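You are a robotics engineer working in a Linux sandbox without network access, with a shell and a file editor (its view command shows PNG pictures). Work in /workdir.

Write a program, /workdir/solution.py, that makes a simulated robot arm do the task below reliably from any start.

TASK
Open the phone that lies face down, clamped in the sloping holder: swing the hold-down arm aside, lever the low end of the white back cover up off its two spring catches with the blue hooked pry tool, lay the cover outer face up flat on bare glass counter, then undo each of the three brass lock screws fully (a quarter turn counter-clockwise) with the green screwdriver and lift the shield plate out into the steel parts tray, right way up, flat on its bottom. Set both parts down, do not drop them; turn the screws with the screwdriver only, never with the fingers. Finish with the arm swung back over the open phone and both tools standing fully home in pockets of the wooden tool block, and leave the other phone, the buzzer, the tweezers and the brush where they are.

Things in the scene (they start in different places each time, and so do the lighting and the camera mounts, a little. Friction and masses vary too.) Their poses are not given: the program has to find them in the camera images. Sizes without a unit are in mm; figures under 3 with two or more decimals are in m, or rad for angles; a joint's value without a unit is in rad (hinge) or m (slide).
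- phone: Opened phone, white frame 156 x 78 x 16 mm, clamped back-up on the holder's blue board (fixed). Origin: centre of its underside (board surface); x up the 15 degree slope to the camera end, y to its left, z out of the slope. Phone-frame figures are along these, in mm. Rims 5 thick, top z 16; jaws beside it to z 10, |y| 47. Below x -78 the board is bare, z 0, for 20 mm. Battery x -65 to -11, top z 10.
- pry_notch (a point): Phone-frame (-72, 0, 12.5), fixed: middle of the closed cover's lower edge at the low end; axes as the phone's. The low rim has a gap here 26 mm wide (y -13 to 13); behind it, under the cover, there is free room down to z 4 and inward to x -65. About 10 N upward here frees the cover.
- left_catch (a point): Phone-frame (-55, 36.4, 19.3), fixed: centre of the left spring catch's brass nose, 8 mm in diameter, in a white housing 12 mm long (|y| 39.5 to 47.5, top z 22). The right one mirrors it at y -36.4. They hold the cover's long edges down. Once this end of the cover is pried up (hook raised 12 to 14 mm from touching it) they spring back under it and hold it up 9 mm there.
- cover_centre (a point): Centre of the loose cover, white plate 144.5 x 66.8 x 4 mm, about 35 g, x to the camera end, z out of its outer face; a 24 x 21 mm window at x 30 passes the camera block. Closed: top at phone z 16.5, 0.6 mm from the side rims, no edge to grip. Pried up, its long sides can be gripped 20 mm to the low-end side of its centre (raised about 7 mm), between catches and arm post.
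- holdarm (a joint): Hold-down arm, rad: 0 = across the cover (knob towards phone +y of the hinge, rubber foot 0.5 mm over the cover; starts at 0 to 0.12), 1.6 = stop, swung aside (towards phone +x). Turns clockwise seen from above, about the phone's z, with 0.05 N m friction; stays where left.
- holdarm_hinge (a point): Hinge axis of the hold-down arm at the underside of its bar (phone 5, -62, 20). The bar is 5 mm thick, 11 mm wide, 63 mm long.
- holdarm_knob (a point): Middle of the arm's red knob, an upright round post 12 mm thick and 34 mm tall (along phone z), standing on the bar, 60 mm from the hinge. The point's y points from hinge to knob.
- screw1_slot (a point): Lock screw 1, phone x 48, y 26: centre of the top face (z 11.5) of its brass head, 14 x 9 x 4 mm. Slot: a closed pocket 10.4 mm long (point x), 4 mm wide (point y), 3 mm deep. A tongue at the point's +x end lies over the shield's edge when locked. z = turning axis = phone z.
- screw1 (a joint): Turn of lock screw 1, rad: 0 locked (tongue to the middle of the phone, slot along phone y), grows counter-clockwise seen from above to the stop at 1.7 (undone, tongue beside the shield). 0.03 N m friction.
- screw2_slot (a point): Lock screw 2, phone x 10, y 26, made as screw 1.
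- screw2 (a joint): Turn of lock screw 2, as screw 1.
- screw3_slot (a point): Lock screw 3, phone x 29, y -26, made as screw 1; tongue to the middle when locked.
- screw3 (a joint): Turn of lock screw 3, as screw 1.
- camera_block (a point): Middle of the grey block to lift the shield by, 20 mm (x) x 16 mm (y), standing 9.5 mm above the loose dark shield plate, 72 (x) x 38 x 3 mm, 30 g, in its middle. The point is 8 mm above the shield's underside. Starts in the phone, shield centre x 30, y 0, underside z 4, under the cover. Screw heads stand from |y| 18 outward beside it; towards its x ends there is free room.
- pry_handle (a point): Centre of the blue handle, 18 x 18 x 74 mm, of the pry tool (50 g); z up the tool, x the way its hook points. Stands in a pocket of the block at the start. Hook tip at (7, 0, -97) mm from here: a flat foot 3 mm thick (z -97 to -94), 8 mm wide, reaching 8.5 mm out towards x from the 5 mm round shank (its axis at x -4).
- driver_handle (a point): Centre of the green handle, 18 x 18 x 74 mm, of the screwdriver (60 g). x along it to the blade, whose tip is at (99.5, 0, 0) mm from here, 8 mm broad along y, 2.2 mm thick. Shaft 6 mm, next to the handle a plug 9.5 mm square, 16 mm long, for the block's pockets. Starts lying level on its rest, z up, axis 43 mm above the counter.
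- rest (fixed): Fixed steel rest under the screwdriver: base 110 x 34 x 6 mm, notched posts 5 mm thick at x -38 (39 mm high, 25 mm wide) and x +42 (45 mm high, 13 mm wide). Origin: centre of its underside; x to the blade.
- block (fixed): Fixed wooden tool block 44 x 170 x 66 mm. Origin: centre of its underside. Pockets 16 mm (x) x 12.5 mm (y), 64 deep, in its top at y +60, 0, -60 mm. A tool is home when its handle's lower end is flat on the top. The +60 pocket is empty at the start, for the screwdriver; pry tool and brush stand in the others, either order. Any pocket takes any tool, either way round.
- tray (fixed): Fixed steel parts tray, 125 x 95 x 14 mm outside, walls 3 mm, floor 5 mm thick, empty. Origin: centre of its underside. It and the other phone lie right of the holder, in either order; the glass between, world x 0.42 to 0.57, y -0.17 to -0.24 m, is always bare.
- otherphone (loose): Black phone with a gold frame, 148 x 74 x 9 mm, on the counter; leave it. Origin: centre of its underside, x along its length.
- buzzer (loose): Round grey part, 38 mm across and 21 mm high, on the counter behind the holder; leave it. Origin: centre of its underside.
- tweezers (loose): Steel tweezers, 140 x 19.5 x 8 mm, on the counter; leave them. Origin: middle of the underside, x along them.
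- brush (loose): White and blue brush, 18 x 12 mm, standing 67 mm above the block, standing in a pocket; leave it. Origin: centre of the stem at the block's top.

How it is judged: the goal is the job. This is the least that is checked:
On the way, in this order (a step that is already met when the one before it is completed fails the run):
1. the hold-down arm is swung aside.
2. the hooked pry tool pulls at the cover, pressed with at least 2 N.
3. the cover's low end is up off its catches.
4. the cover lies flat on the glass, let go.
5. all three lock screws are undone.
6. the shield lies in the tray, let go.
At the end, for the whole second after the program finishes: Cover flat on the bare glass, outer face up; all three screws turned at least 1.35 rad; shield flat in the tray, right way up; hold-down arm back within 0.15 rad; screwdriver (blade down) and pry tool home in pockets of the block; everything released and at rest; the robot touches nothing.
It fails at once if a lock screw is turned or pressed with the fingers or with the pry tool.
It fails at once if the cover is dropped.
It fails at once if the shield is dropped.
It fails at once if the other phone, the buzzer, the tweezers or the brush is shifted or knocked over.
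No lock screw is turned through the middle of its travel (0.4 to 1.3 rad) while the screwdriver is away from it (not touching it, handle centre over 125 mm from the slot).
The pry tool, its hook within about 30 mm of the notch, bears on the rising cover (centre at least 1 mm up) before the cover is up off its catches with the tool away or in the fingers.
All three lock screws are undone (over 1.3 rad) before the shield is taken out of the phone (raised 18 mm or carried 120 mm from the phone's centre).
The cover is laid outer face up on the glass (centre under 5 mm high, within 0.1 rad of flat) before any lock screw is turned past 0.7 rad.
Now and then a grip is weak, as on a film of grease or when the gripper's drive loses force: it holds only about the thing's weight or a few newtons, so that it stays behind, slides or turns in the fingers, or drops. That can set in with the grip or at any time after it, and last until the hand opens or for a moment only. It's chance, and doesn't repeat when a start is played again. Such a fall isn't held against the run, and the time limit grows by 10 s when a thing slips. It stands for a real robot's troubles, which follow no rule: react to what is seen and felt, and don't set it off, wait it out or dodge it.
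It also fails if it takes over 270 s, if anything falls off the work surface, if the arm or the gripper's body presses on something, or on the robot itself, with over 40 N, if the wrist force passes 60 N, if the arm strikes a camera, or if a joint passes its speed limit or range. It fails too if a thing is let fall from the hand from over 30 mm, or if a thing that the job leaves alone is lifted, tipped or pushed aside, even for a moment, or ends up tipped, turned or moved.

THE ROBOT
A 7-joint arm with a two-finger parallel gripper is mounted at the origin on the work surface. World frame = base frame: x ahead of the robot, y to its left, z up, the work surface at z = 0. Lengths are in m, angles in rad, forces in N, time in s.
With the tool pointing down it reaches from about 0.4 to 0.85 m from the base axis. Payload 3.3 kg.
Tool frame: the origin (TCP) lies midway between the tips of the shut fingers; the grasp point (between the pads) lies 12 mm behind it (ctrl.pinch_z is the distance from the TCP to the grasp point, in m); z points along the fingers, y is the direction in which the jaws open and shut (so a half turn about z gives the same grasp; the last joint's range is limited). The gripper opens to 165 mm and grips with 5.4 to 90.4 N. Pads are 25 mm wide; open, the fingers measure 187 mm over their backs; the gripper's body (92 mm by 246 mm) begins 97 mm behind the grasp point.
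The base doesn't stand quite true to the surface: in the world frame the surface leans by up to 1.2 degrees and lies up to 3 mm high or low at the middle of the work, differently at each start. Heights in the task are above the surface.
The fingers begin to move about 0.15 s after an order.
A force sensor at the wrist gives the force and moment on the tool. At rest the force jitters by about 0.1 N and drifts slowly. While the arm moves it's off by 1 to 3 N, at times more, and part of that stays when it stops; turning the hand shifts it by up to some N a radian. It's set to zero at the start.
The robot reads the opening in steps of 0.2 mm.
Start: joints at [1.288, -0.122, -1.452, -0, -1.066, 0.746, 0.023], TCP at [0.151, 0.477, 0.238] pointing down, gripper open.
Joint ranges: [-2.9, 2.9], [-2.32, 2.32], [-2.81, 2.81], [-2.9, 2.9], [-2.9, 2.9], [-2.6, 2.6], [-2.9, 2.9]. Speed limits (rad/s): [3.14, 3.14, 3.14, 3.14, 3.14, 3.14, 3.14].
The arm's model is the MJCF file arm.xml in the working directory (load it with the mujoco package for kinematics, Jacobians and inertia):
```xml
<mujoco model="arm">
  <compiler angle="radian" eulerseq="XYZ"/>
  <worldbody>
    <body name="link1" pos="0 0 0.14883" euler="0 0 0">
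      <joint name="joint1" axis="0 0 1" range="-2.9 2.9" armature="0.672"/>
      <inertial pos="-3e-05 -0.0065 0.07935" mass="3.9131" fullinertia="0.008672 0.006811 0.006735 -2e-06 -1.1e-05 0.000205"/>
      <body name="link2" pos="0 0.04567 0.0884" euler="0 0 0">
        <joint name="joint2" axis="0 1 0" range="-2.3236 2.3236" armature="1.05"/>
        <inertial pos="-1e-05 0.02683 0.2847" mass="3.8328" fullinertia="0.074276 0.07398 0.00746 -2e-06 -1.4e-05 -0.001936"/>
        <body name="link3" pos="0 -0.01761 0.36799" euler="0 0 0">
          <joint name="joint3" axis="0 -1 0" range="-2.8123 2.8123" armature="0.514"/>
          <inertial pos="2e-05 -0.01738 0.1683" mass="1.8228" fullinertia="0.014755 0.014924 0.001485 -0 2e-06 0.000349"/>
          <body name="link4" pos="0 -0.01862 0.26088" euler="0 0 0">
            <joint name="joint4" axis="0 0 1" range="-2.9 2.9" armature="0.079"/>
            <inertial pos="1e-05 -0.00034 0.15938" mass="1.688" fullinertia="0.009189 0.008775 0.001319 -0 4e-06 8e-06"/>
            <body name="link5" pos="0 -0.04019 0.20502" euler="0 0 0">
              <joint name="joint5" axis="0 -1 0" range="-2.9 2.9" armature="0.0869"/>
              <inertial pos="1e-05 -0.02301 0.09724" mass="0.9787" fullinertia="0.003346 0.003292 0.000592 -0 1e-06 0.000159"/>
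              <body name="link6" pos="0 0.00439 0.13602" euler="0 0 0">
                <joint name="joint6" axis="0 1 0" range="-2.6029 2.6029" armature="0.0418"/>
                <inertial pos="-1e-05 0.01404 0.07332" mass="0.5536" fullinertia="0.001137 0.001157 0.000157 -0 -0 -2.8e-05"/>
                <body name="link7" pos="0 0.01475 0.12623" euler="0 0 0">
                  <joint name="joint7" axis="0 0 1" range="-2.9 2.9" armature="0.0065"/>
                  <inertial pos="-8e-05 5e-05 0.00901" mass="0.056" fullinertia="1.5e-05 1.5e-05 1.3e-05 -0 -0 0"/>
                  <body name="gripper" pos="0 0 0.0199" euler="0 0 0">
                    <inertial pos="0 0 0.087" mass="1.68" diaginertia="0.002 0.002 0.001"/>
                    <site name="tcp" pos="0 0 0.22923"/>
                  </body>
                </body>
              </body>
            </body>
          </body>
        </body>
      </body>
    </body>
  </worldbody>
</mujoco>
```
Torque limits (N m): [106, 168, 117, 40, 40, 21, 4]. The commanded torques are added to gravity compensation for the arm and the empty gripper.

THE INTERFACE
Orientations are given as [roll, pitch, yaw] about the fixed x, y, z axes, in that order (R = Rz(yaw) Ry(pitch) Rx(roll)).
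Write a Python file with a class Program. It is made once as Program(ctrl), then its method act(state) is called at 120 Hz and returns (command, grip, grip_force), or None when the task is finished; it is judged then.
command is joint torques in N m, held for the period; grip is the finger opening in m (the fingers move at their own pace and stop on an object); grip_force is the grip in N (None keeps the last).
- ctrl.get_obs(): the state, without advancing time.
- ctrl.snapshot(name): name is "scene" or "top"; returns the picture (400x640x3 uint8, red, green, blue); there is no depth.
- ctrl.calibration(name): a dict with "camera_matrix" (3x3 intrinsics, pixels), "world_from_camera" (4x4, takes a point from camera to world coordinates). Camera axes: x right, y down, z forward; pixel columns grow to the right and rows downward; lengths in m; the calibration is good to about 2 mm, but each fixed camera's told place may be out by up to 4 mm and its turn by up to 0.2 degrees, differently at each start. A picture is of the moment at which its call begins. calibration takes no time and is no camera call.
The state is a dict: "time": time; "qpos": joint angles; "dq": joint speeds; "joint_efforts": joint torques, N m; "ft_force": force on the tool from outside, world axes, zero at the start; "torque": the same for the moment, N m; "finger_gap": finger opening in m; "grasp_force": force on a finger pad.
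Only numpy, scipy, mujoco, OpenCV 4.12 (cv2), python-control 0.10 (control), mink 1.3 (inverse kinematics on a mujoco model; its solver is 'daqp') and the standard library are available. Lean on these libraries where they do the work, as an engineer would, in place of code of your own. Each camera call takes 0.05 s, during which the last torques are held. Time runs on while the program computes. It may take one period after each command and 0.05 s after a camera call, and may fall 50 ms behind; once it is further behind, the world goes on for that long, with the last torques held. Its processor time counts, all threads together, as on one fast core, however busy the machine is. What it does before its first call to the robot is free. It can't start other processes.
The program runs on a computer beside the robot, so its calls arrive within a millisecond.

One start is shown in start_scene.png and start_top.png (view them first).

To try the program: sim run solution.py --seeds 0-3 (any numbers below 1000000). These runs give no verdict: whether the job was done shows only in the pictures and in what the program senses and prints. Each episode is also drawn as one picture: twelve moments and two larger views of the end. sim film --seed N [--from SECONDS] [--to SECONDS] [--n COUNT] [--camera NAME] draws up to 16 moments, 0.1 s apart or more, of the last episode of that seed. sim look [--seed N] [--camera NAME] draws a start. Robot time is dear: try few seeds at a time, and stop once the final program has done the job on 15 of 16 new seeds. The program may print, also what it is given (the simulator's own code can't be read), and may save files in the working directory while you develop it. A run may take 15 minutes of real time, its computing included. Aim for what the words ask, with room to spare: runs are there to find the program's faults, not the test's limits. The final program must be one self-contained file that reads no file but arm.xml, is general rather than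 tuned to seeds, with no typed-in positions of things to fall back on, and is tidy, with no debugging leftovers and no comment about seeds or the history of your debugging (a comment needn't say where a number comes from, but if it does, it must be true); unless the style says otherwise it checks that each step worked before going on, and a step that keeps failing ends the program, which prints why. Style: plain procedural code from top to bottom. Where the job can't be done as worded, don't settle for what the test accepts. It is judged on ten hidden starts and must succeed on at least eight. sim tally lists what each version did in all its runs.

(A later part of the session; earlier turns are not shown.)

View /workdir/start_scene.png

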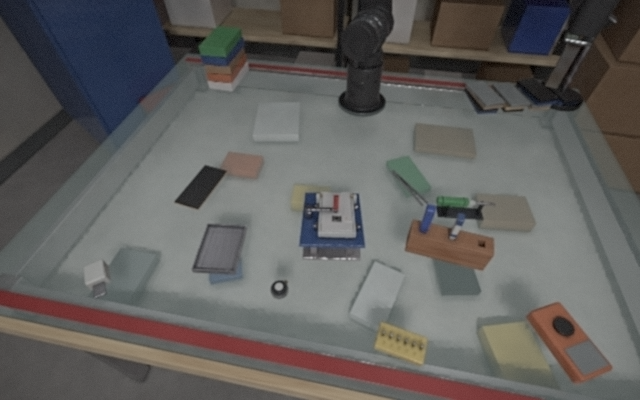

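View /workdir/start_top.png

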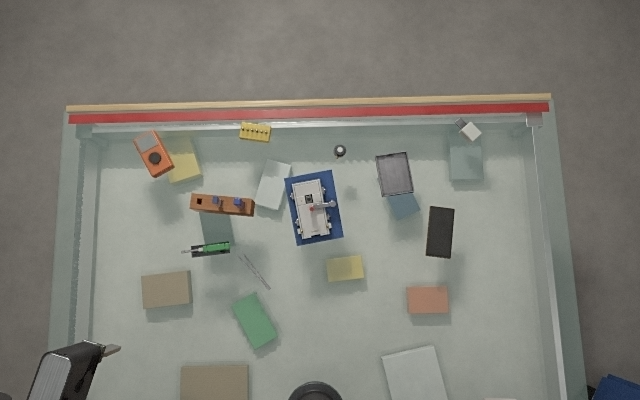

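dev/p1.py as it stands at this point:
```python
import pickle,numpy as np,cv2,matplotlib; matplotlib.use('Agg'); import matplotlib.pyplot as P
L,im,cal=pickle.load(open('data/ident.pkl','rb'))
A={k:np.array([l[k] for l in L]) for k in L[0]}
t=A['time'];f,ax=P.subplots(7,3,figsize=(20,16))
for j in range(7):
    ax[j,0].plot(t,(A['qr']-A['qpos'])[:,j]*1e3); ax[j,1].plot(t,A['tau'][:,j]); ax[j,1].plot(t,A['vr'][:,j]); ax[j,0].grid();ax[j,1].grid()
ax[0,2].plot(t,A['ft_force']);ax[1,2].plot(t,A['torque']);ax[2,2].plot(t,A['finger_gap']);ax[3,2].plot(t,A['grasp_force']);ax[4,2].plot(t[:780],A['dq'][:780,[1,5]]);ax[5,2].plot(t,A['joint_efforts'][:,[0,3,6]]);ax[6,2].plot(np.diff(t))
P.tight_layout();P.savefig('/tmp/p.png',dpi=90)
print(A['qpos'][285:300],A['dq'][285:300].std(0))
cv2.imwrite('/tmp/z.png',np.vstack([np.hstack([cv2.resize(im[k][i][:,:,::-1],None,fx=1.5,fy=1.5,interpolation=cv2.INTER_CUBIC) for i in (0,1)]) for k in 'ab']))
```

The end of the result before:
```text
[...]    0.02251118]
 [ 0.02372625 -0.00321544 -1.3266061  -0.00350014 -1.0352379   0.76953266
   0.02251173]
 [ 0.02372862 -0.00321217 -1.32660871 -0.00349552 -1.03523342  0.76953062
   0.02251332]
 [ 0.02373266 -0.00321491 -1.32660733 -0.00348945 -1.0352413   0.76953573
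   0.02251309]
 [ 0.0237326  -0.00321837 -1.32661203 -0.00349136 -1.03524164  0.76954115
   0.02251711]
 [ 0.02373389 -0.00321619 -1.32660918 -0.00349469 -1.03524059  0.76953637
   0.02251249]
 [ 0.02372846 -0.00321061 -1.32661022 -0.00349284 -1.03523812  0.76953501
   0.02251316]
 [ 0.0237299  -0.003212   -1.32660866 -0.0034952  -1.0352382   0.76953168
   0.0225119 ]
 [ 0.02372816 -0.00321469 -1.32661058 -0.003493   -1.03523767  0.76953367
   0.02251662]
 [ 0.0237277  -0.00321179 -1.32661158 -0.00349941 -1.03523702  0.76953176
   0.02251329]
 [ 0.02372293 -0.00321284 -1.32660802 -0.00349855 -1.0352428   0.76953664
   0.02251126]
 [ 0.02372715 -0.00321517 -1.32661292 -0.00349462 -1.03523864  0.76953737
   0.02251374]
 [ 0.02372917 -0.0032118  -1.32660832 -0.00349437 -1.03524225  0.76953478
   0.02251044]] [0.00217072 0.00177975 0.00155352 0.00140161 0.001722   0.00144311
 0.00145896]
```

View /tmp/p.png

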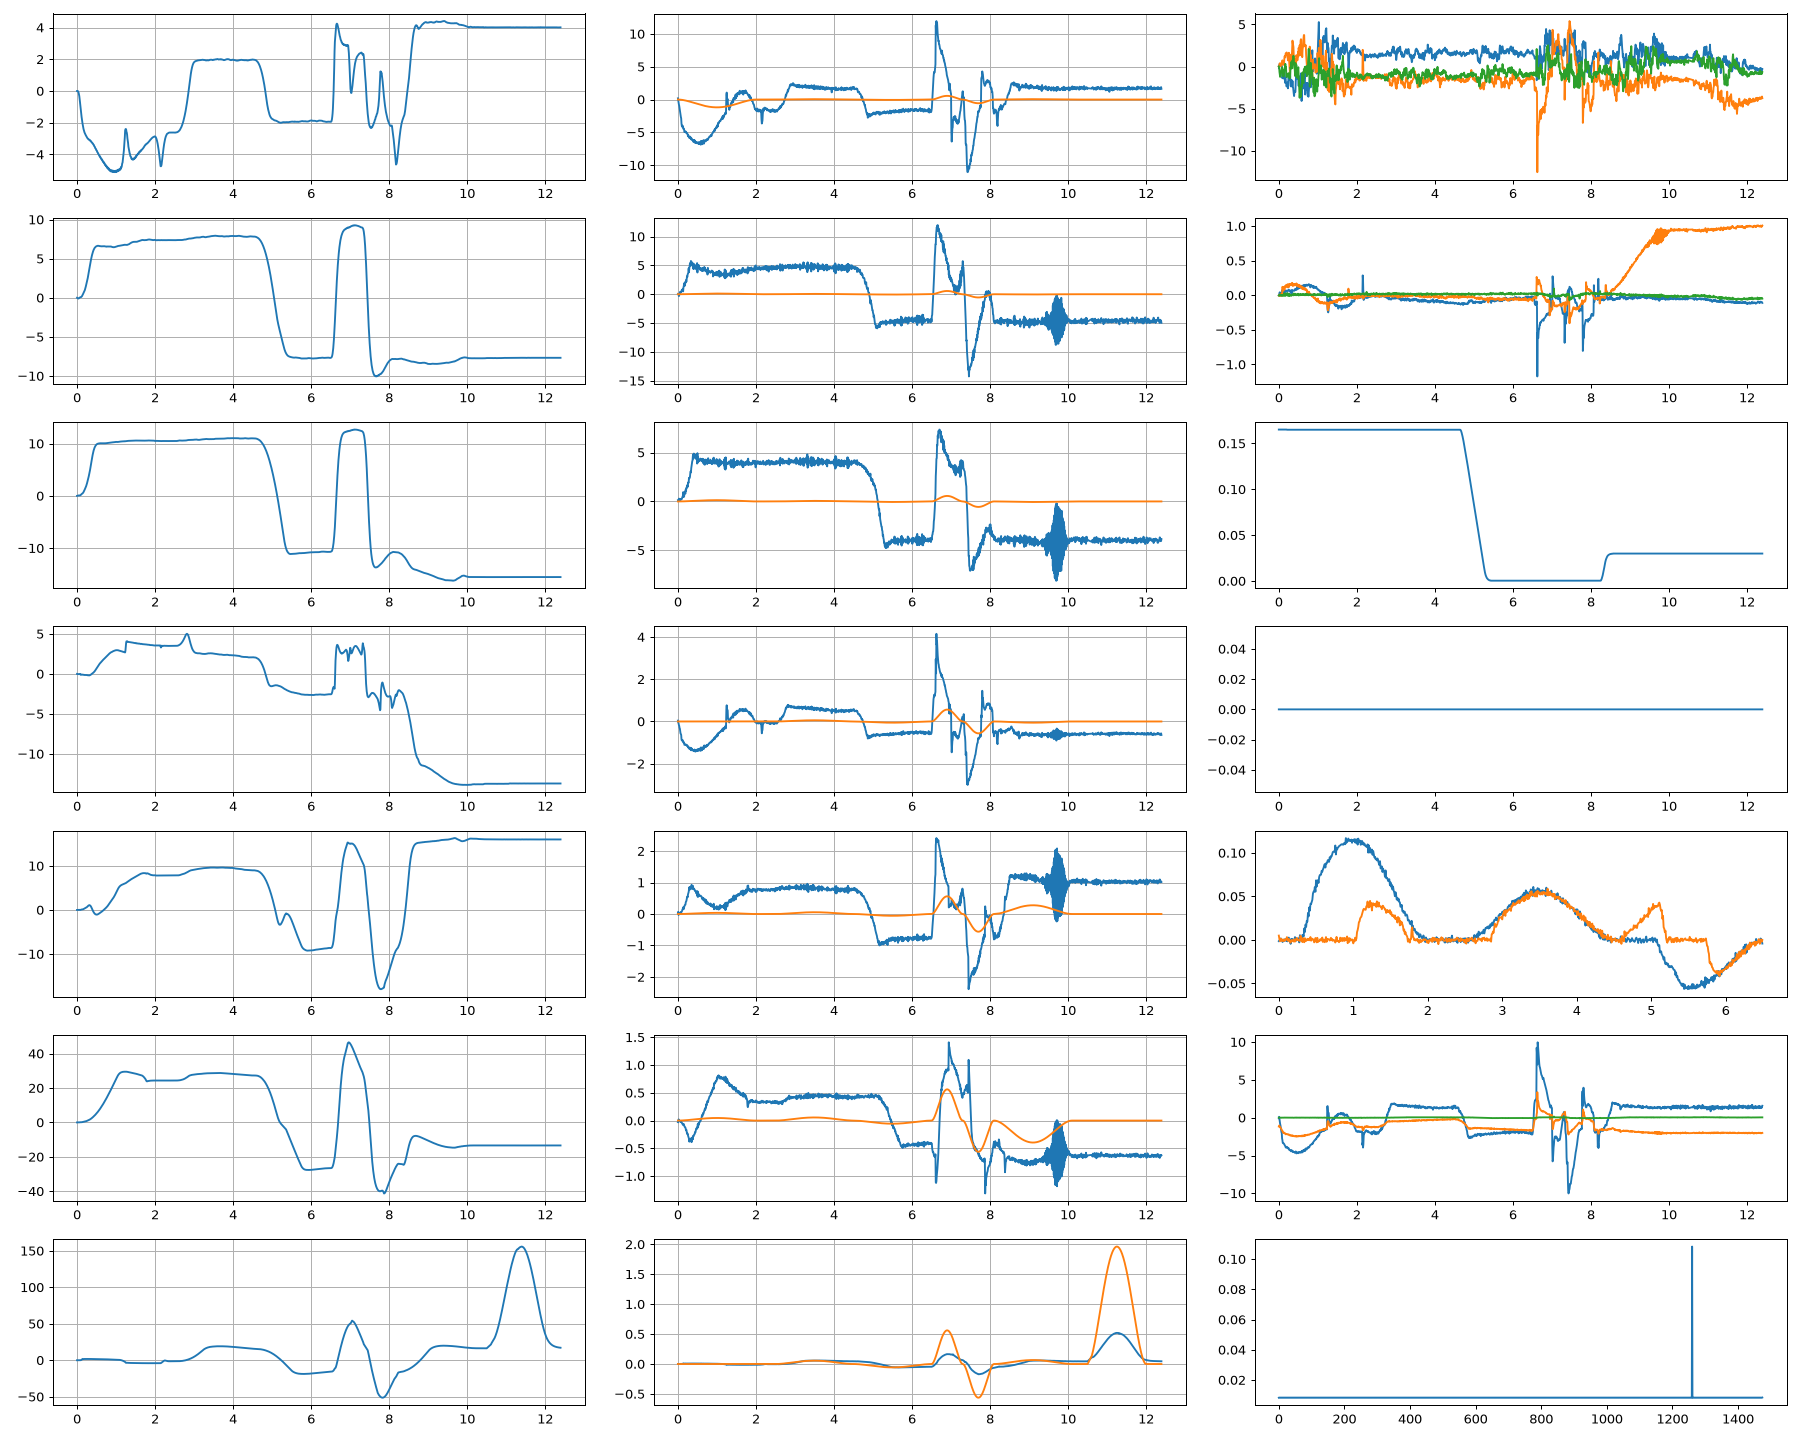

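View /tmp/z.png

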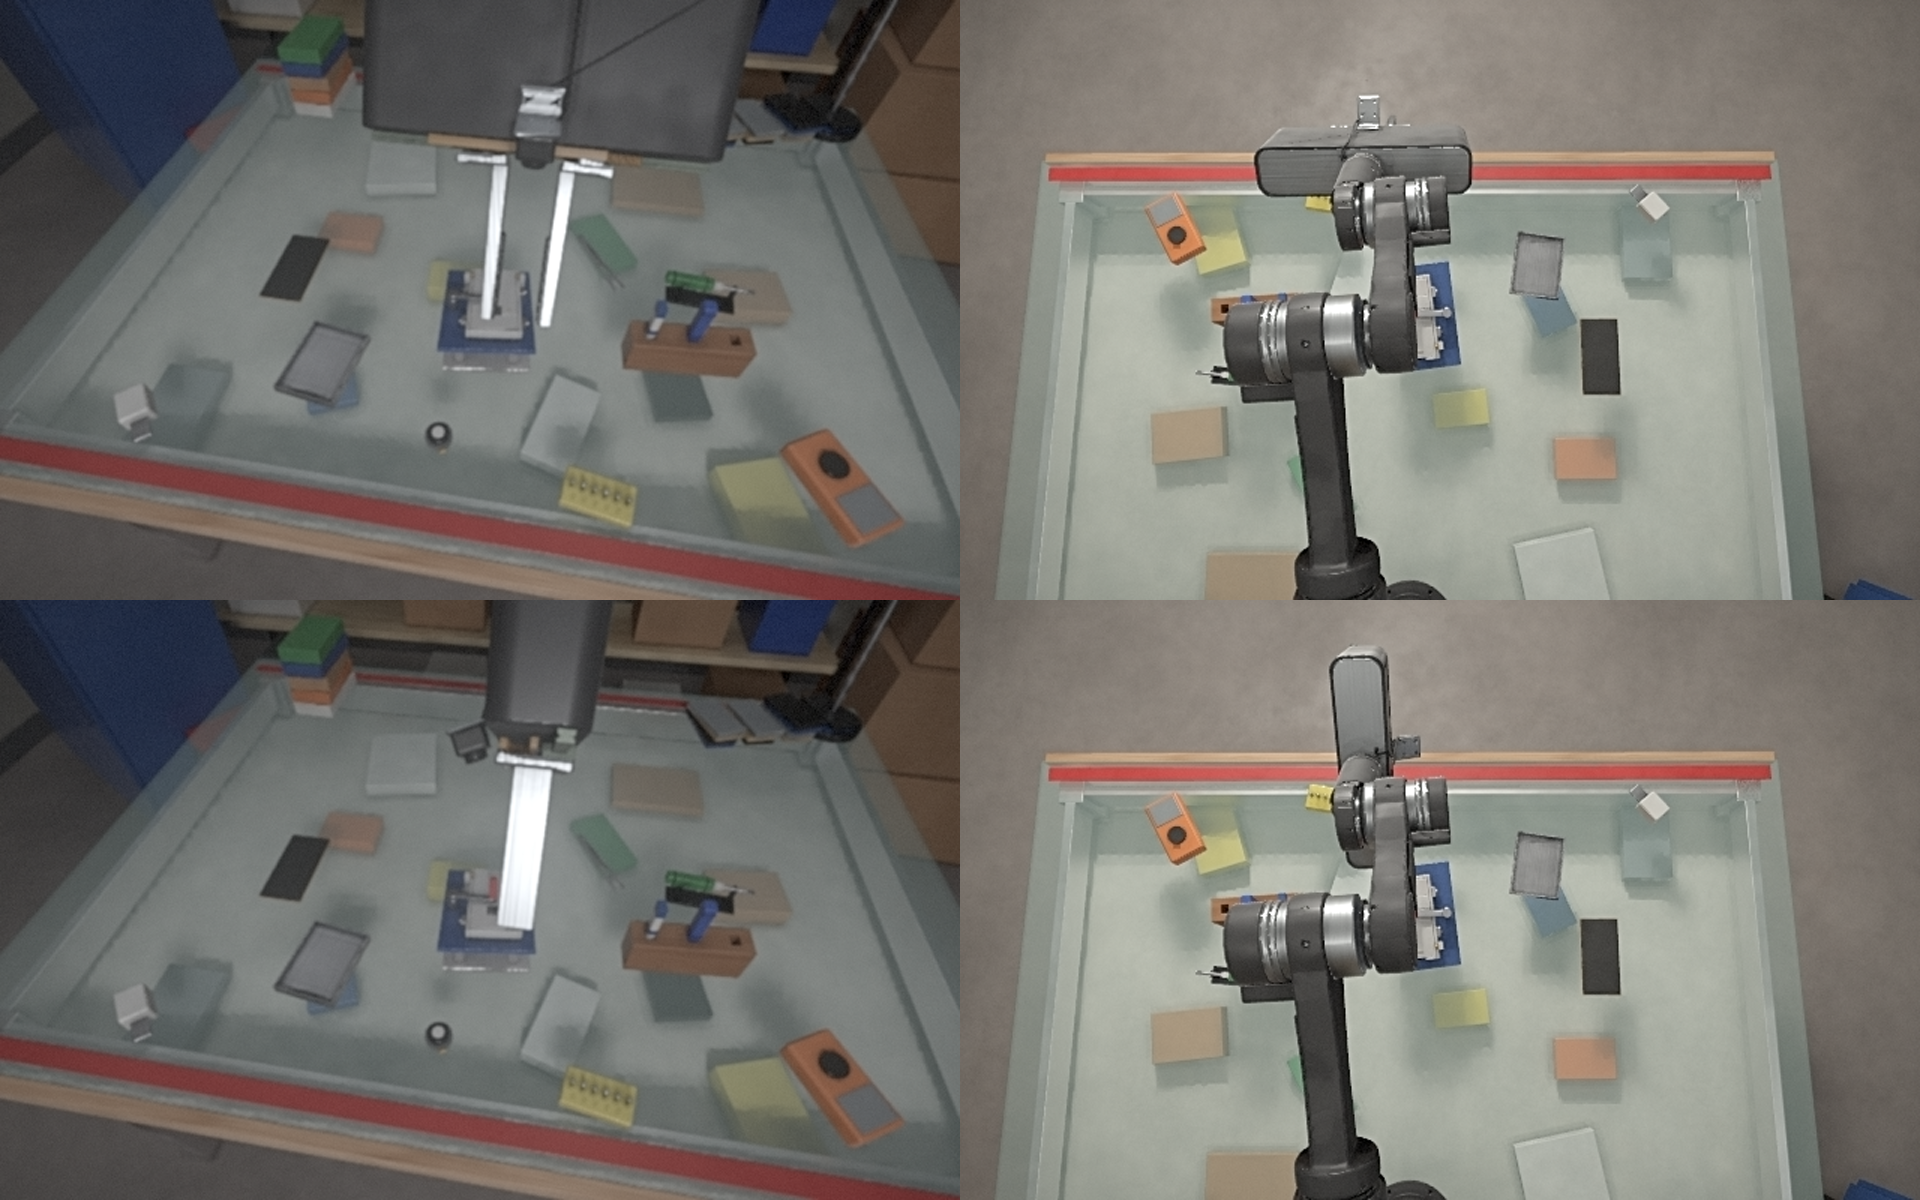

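```bash
cd /workdir; cat > dev/p2.py <<'E'
import pickle,numpy as np,cv2,matplotlib,mujoco; matplotlib.use('Agg'); import matplotlib.pyplot as P
L,im,cal=pickle.load(open('data/ident.pkl','rb'))
A={k:np.array([l[k] for l in L]) for k in L[0]}
m=mujoco.MjModel.from_xml_path('arm.xml'); d=mujoco.MjData(m)
t=A['time'];f,ax=P.subplots(5,3,figsize=(20,16))
v=np.vstack([np.zeros(7),np.diff(A['qpos'],axis=0)*120])
G=[]
for q in A['qpos']:
    d.qpos[:]=q;mujoco.mj_forward(m,d);G.append(d.qfrc_bias.copy())
G=np.array(G)
for c,(a,b,j) in enumerate([(1.0,2.4,0),(6.45,7.2,0),(9.5,9.9,1)]):
    s=(t>a)&(t<b)
    ax[0,c].plot(t[s],(A['qr']-A['qpos'])[s,j]*1e3,'.-')
    ax[1,c].plot(t[s],(A['dq']-A['vr'])[s,j],'.-');ax[1,c].plot(t[s],(v-A['vr'])[s,j],'.-')
    ax[2,c].plot(t[s],A['tau'][s,j],'.-');ax[2,c].plot(t[s],(A['joint_efforts']-G)[s,j],'.-')
    ax[3,c].plot(t[s],A['ft_force'][s],'.-');ax[4,c].plot(t[s],A['torque'][s],'.-')
for a in ax.ravel():a.grid()
P.tight_layout();P.savefig('/tmp/p.png',dpi=90)
# friction fit
M=np.zeros((7,7));R=[]
from scipy.signal import savgol_filter as sg
acc=sg(A['qpos'],21,3,deriv=2,delta=1/120,axis=0);vel=sg(A['qpos'],21,3,deriv=1,delta=1/120,axis=0)
for i,q in enumerate(A['qpos']):
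    d.qpos[:]=q;d.qvel[:]=vel[i];mujoco.mj_forward(m,d);mujoco.mj_fullM(m,d,M);R.append(A['tau'][i]-M@acc[i]-d.qfrc_bias+G[i])
R=sg(np.array(R),21,3,axis=0)
for j in range(7):
    s=abs(vel[:,j])>.015; s[1240:1280]=0
    X=np.c_[np.sign(vel[s,j]),vel[s,j],np.ones(s.sum())];c=np.linalg.lstsq(X,R[s,j],rcond=None)[0];print(j,c.round(3),(R[s,j]-X@c).std().round(3),G[400,j].round(1))
E
python dev/p2.py
```

View /tmp/p.png

View /workdir/pics/film_14_0.png

```text
0 [ 1.754  1.713 -0.094] 0.578 0.0
1 [ 4.632  2.115 -0.05 ] 0.324 -27.7
2 [ 4.018  1.421 -0.011] 0.147 27.1
3 [0.57  0.684 0.004] 0.115 -0.9
4 [0.803 0.819 0.021] 0.089 2.9
5 [ 0.394  0.804 -0.007] 0.125 -0.1
6 [0.039 0.254 0.001] 0.016 -0.0
```

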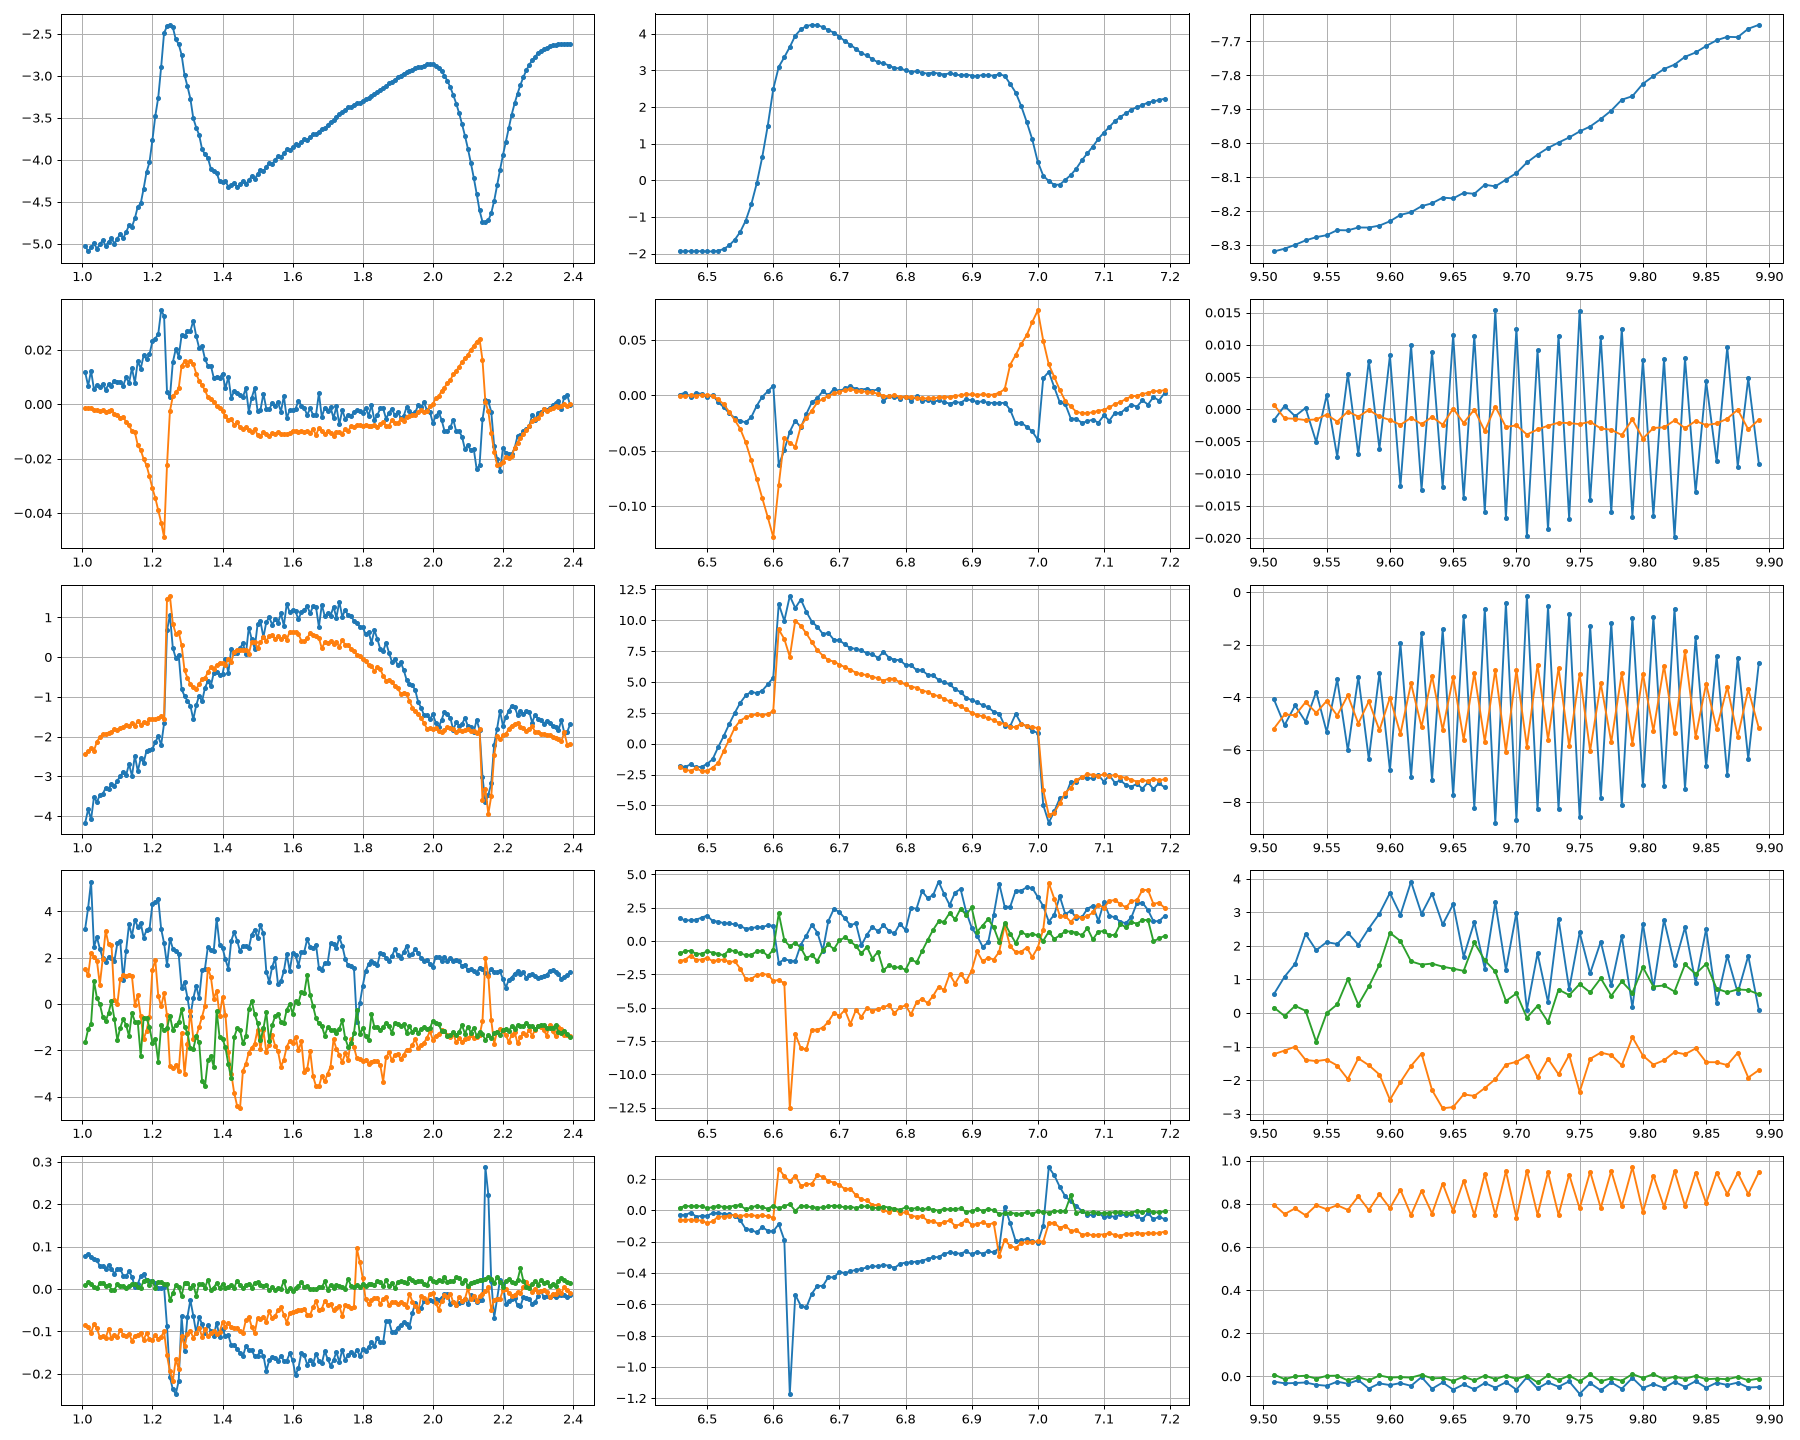

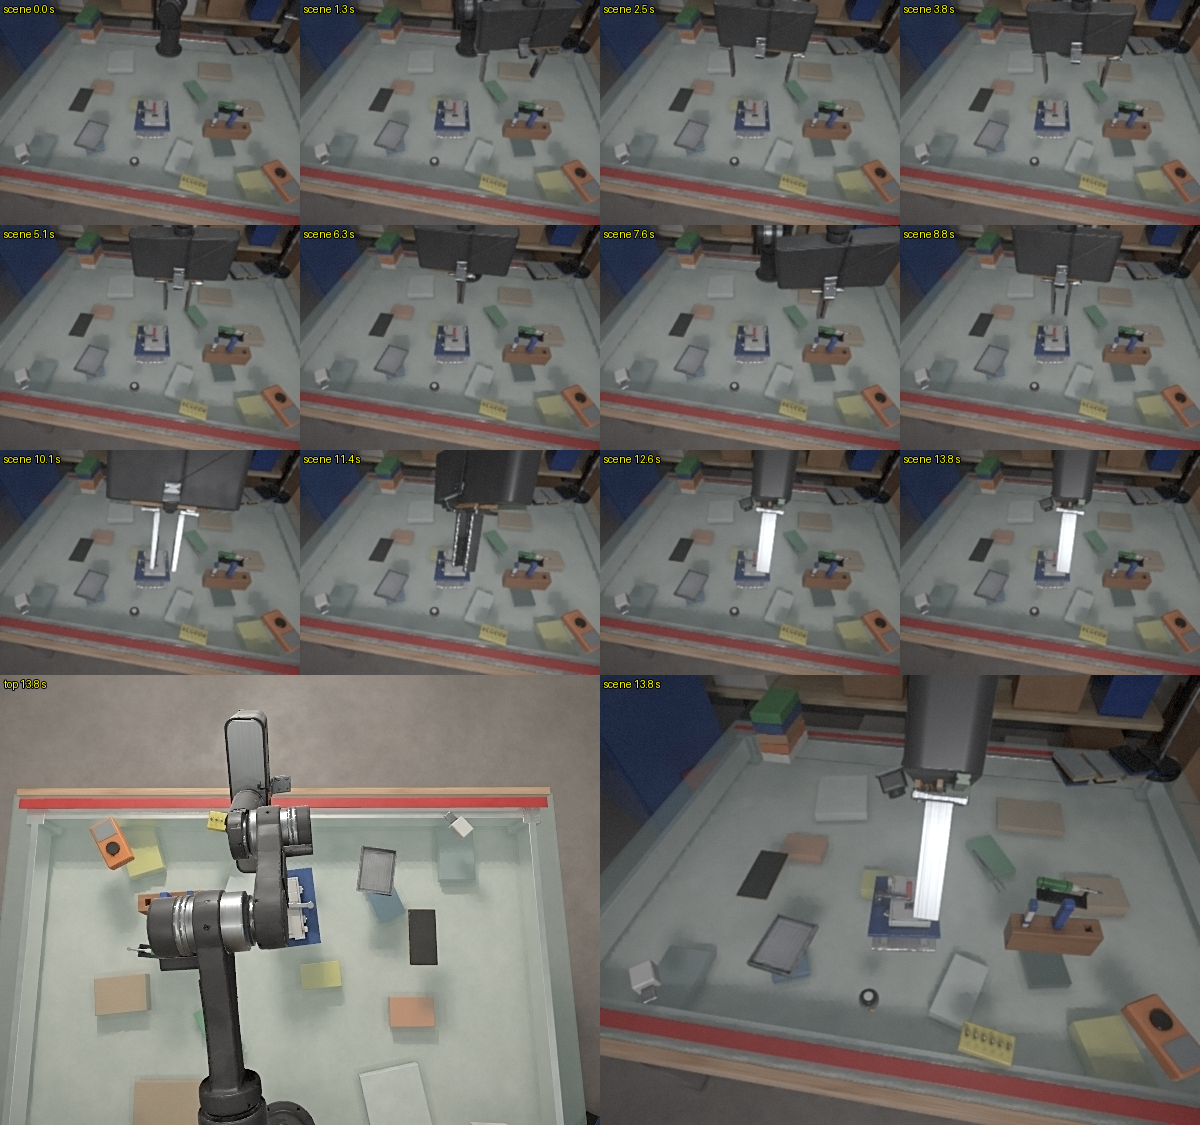

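```bash
cd /workdir; cat > dev/p3.py <<'E'
import pickle,numpy as np,matplotlib; matplotlib.use('Agg'); import matplotlib.pyplot as P
L,im,cal=pickle.load(open('data/ident.pkl','rb'))
A={k:np.array([l[k] for l in L[:1255]]) for k in L[0]}
t=A['time'];f,ax=P.subplots(7,2,figsize=(20,16))
mot=np.vstack([np.zeros(7),np.cumsum((A['dq'][1:]+A['dq'][:-1])/240,0)])
b=A['qpos']-A['qpos'][0]-mot
for j in range(7): ax[j,0].plot(t,b[:,j]*1e3);ax[j,0].grid()
for j in range(3): ax[j,1].plot(t[250:790],A['ft_force'][250:790,j]); ax[j+3,1].plot(t[250:790],A['torque'][250:790,j])
ax[6,1].plot(t[250:790],np.gradient(A['qpos'][250:790,0])*120-A['vr'][250:790,0])
P.tight_layout();P.savefig('/tmp/p.png',dpi=80)
E
python dev/p3.py
```

View /tmp/p.png

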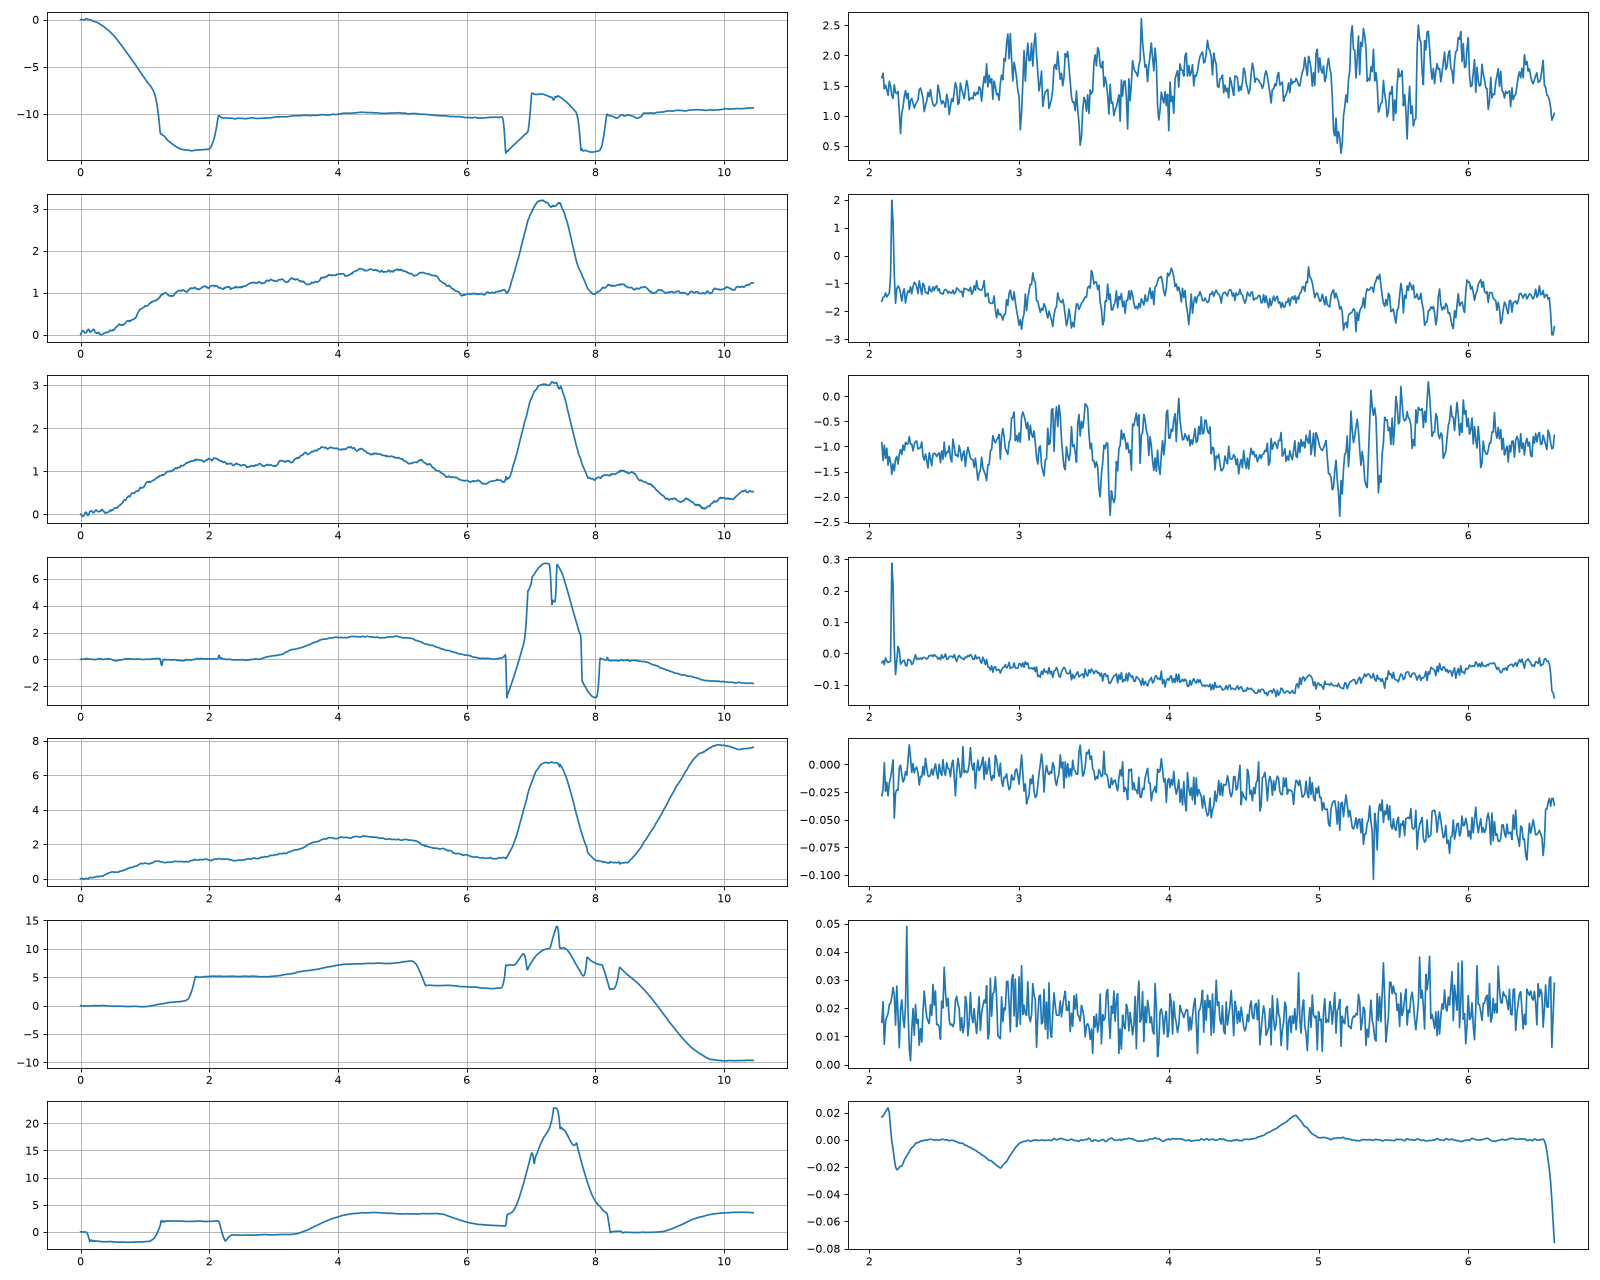

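```bash
cd /workdir; cat > dev/v1.py <<'E'
import pickle,numpy as np,cv2
def proj(cal,P):
    T=np.linalg.inv(cal['world_from_camera']);c=(P@T[:3,:3].T+T[:3,3])@cal['camera_matrix'].T;return c[...,:2]/c[...,2:]
rows=[]
for k in range(12):
    d=pickle.load(open(f'data/g{k}.pkl','rb'));im=np.mean(d['top'],0).astype(np.float32)
    X,Y=np.meshgrid(np.arange(.85,.3,-.002),np.arange(.55,-.55,-.002),indexing='ij')
    uv=proj(d['top_cal'],np.dstack([X,Y,0*X+.03])).astype(np.float32)
    r=cv2.remap(im,uv[...,0],uv[...,1],cv2.INTER_LINEAR); med=np.median(r.reshape(-1,3),0); n=r/med
    lg=np.log(n+.05)
    a=lg[...,1]-(lg[...,0]+lg[...,2])/2; b=lg[...,2]-lg[...,0]
    print(med.round())
    if k in (0,1,2,5,6,8,10): rows.append(np.hstack([np.clip(n[...,::-1]*150,0,255),np.dstack([np.clip(128+a*600,0,255)]*3),np.dstack([np.clip(128+b*120,0,255)]*3)]))
cv2.imwrite('/tmp/z.png',np.vstack(rows))
E
python dev/v1.py
```

View /tmp/z.png

```text
[151. 146. 136.]
[155. 157. 147.]
[125. 126. 119.]
[143. 143. 133.]
[143. 139. 131.]
[130. 131. 122.]
[141. 138. 130.]
[145. 142. 134.]
[142. 142. 131.]
[145. 144. 131.]
[128. 126. 116.]
[151. 149. 137.]
[ WARN:0@0.236] global loadsave.cpp:1063 imwrite_ Unsupported depth image for selected encoder is fallbacked to CV_8U.
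```

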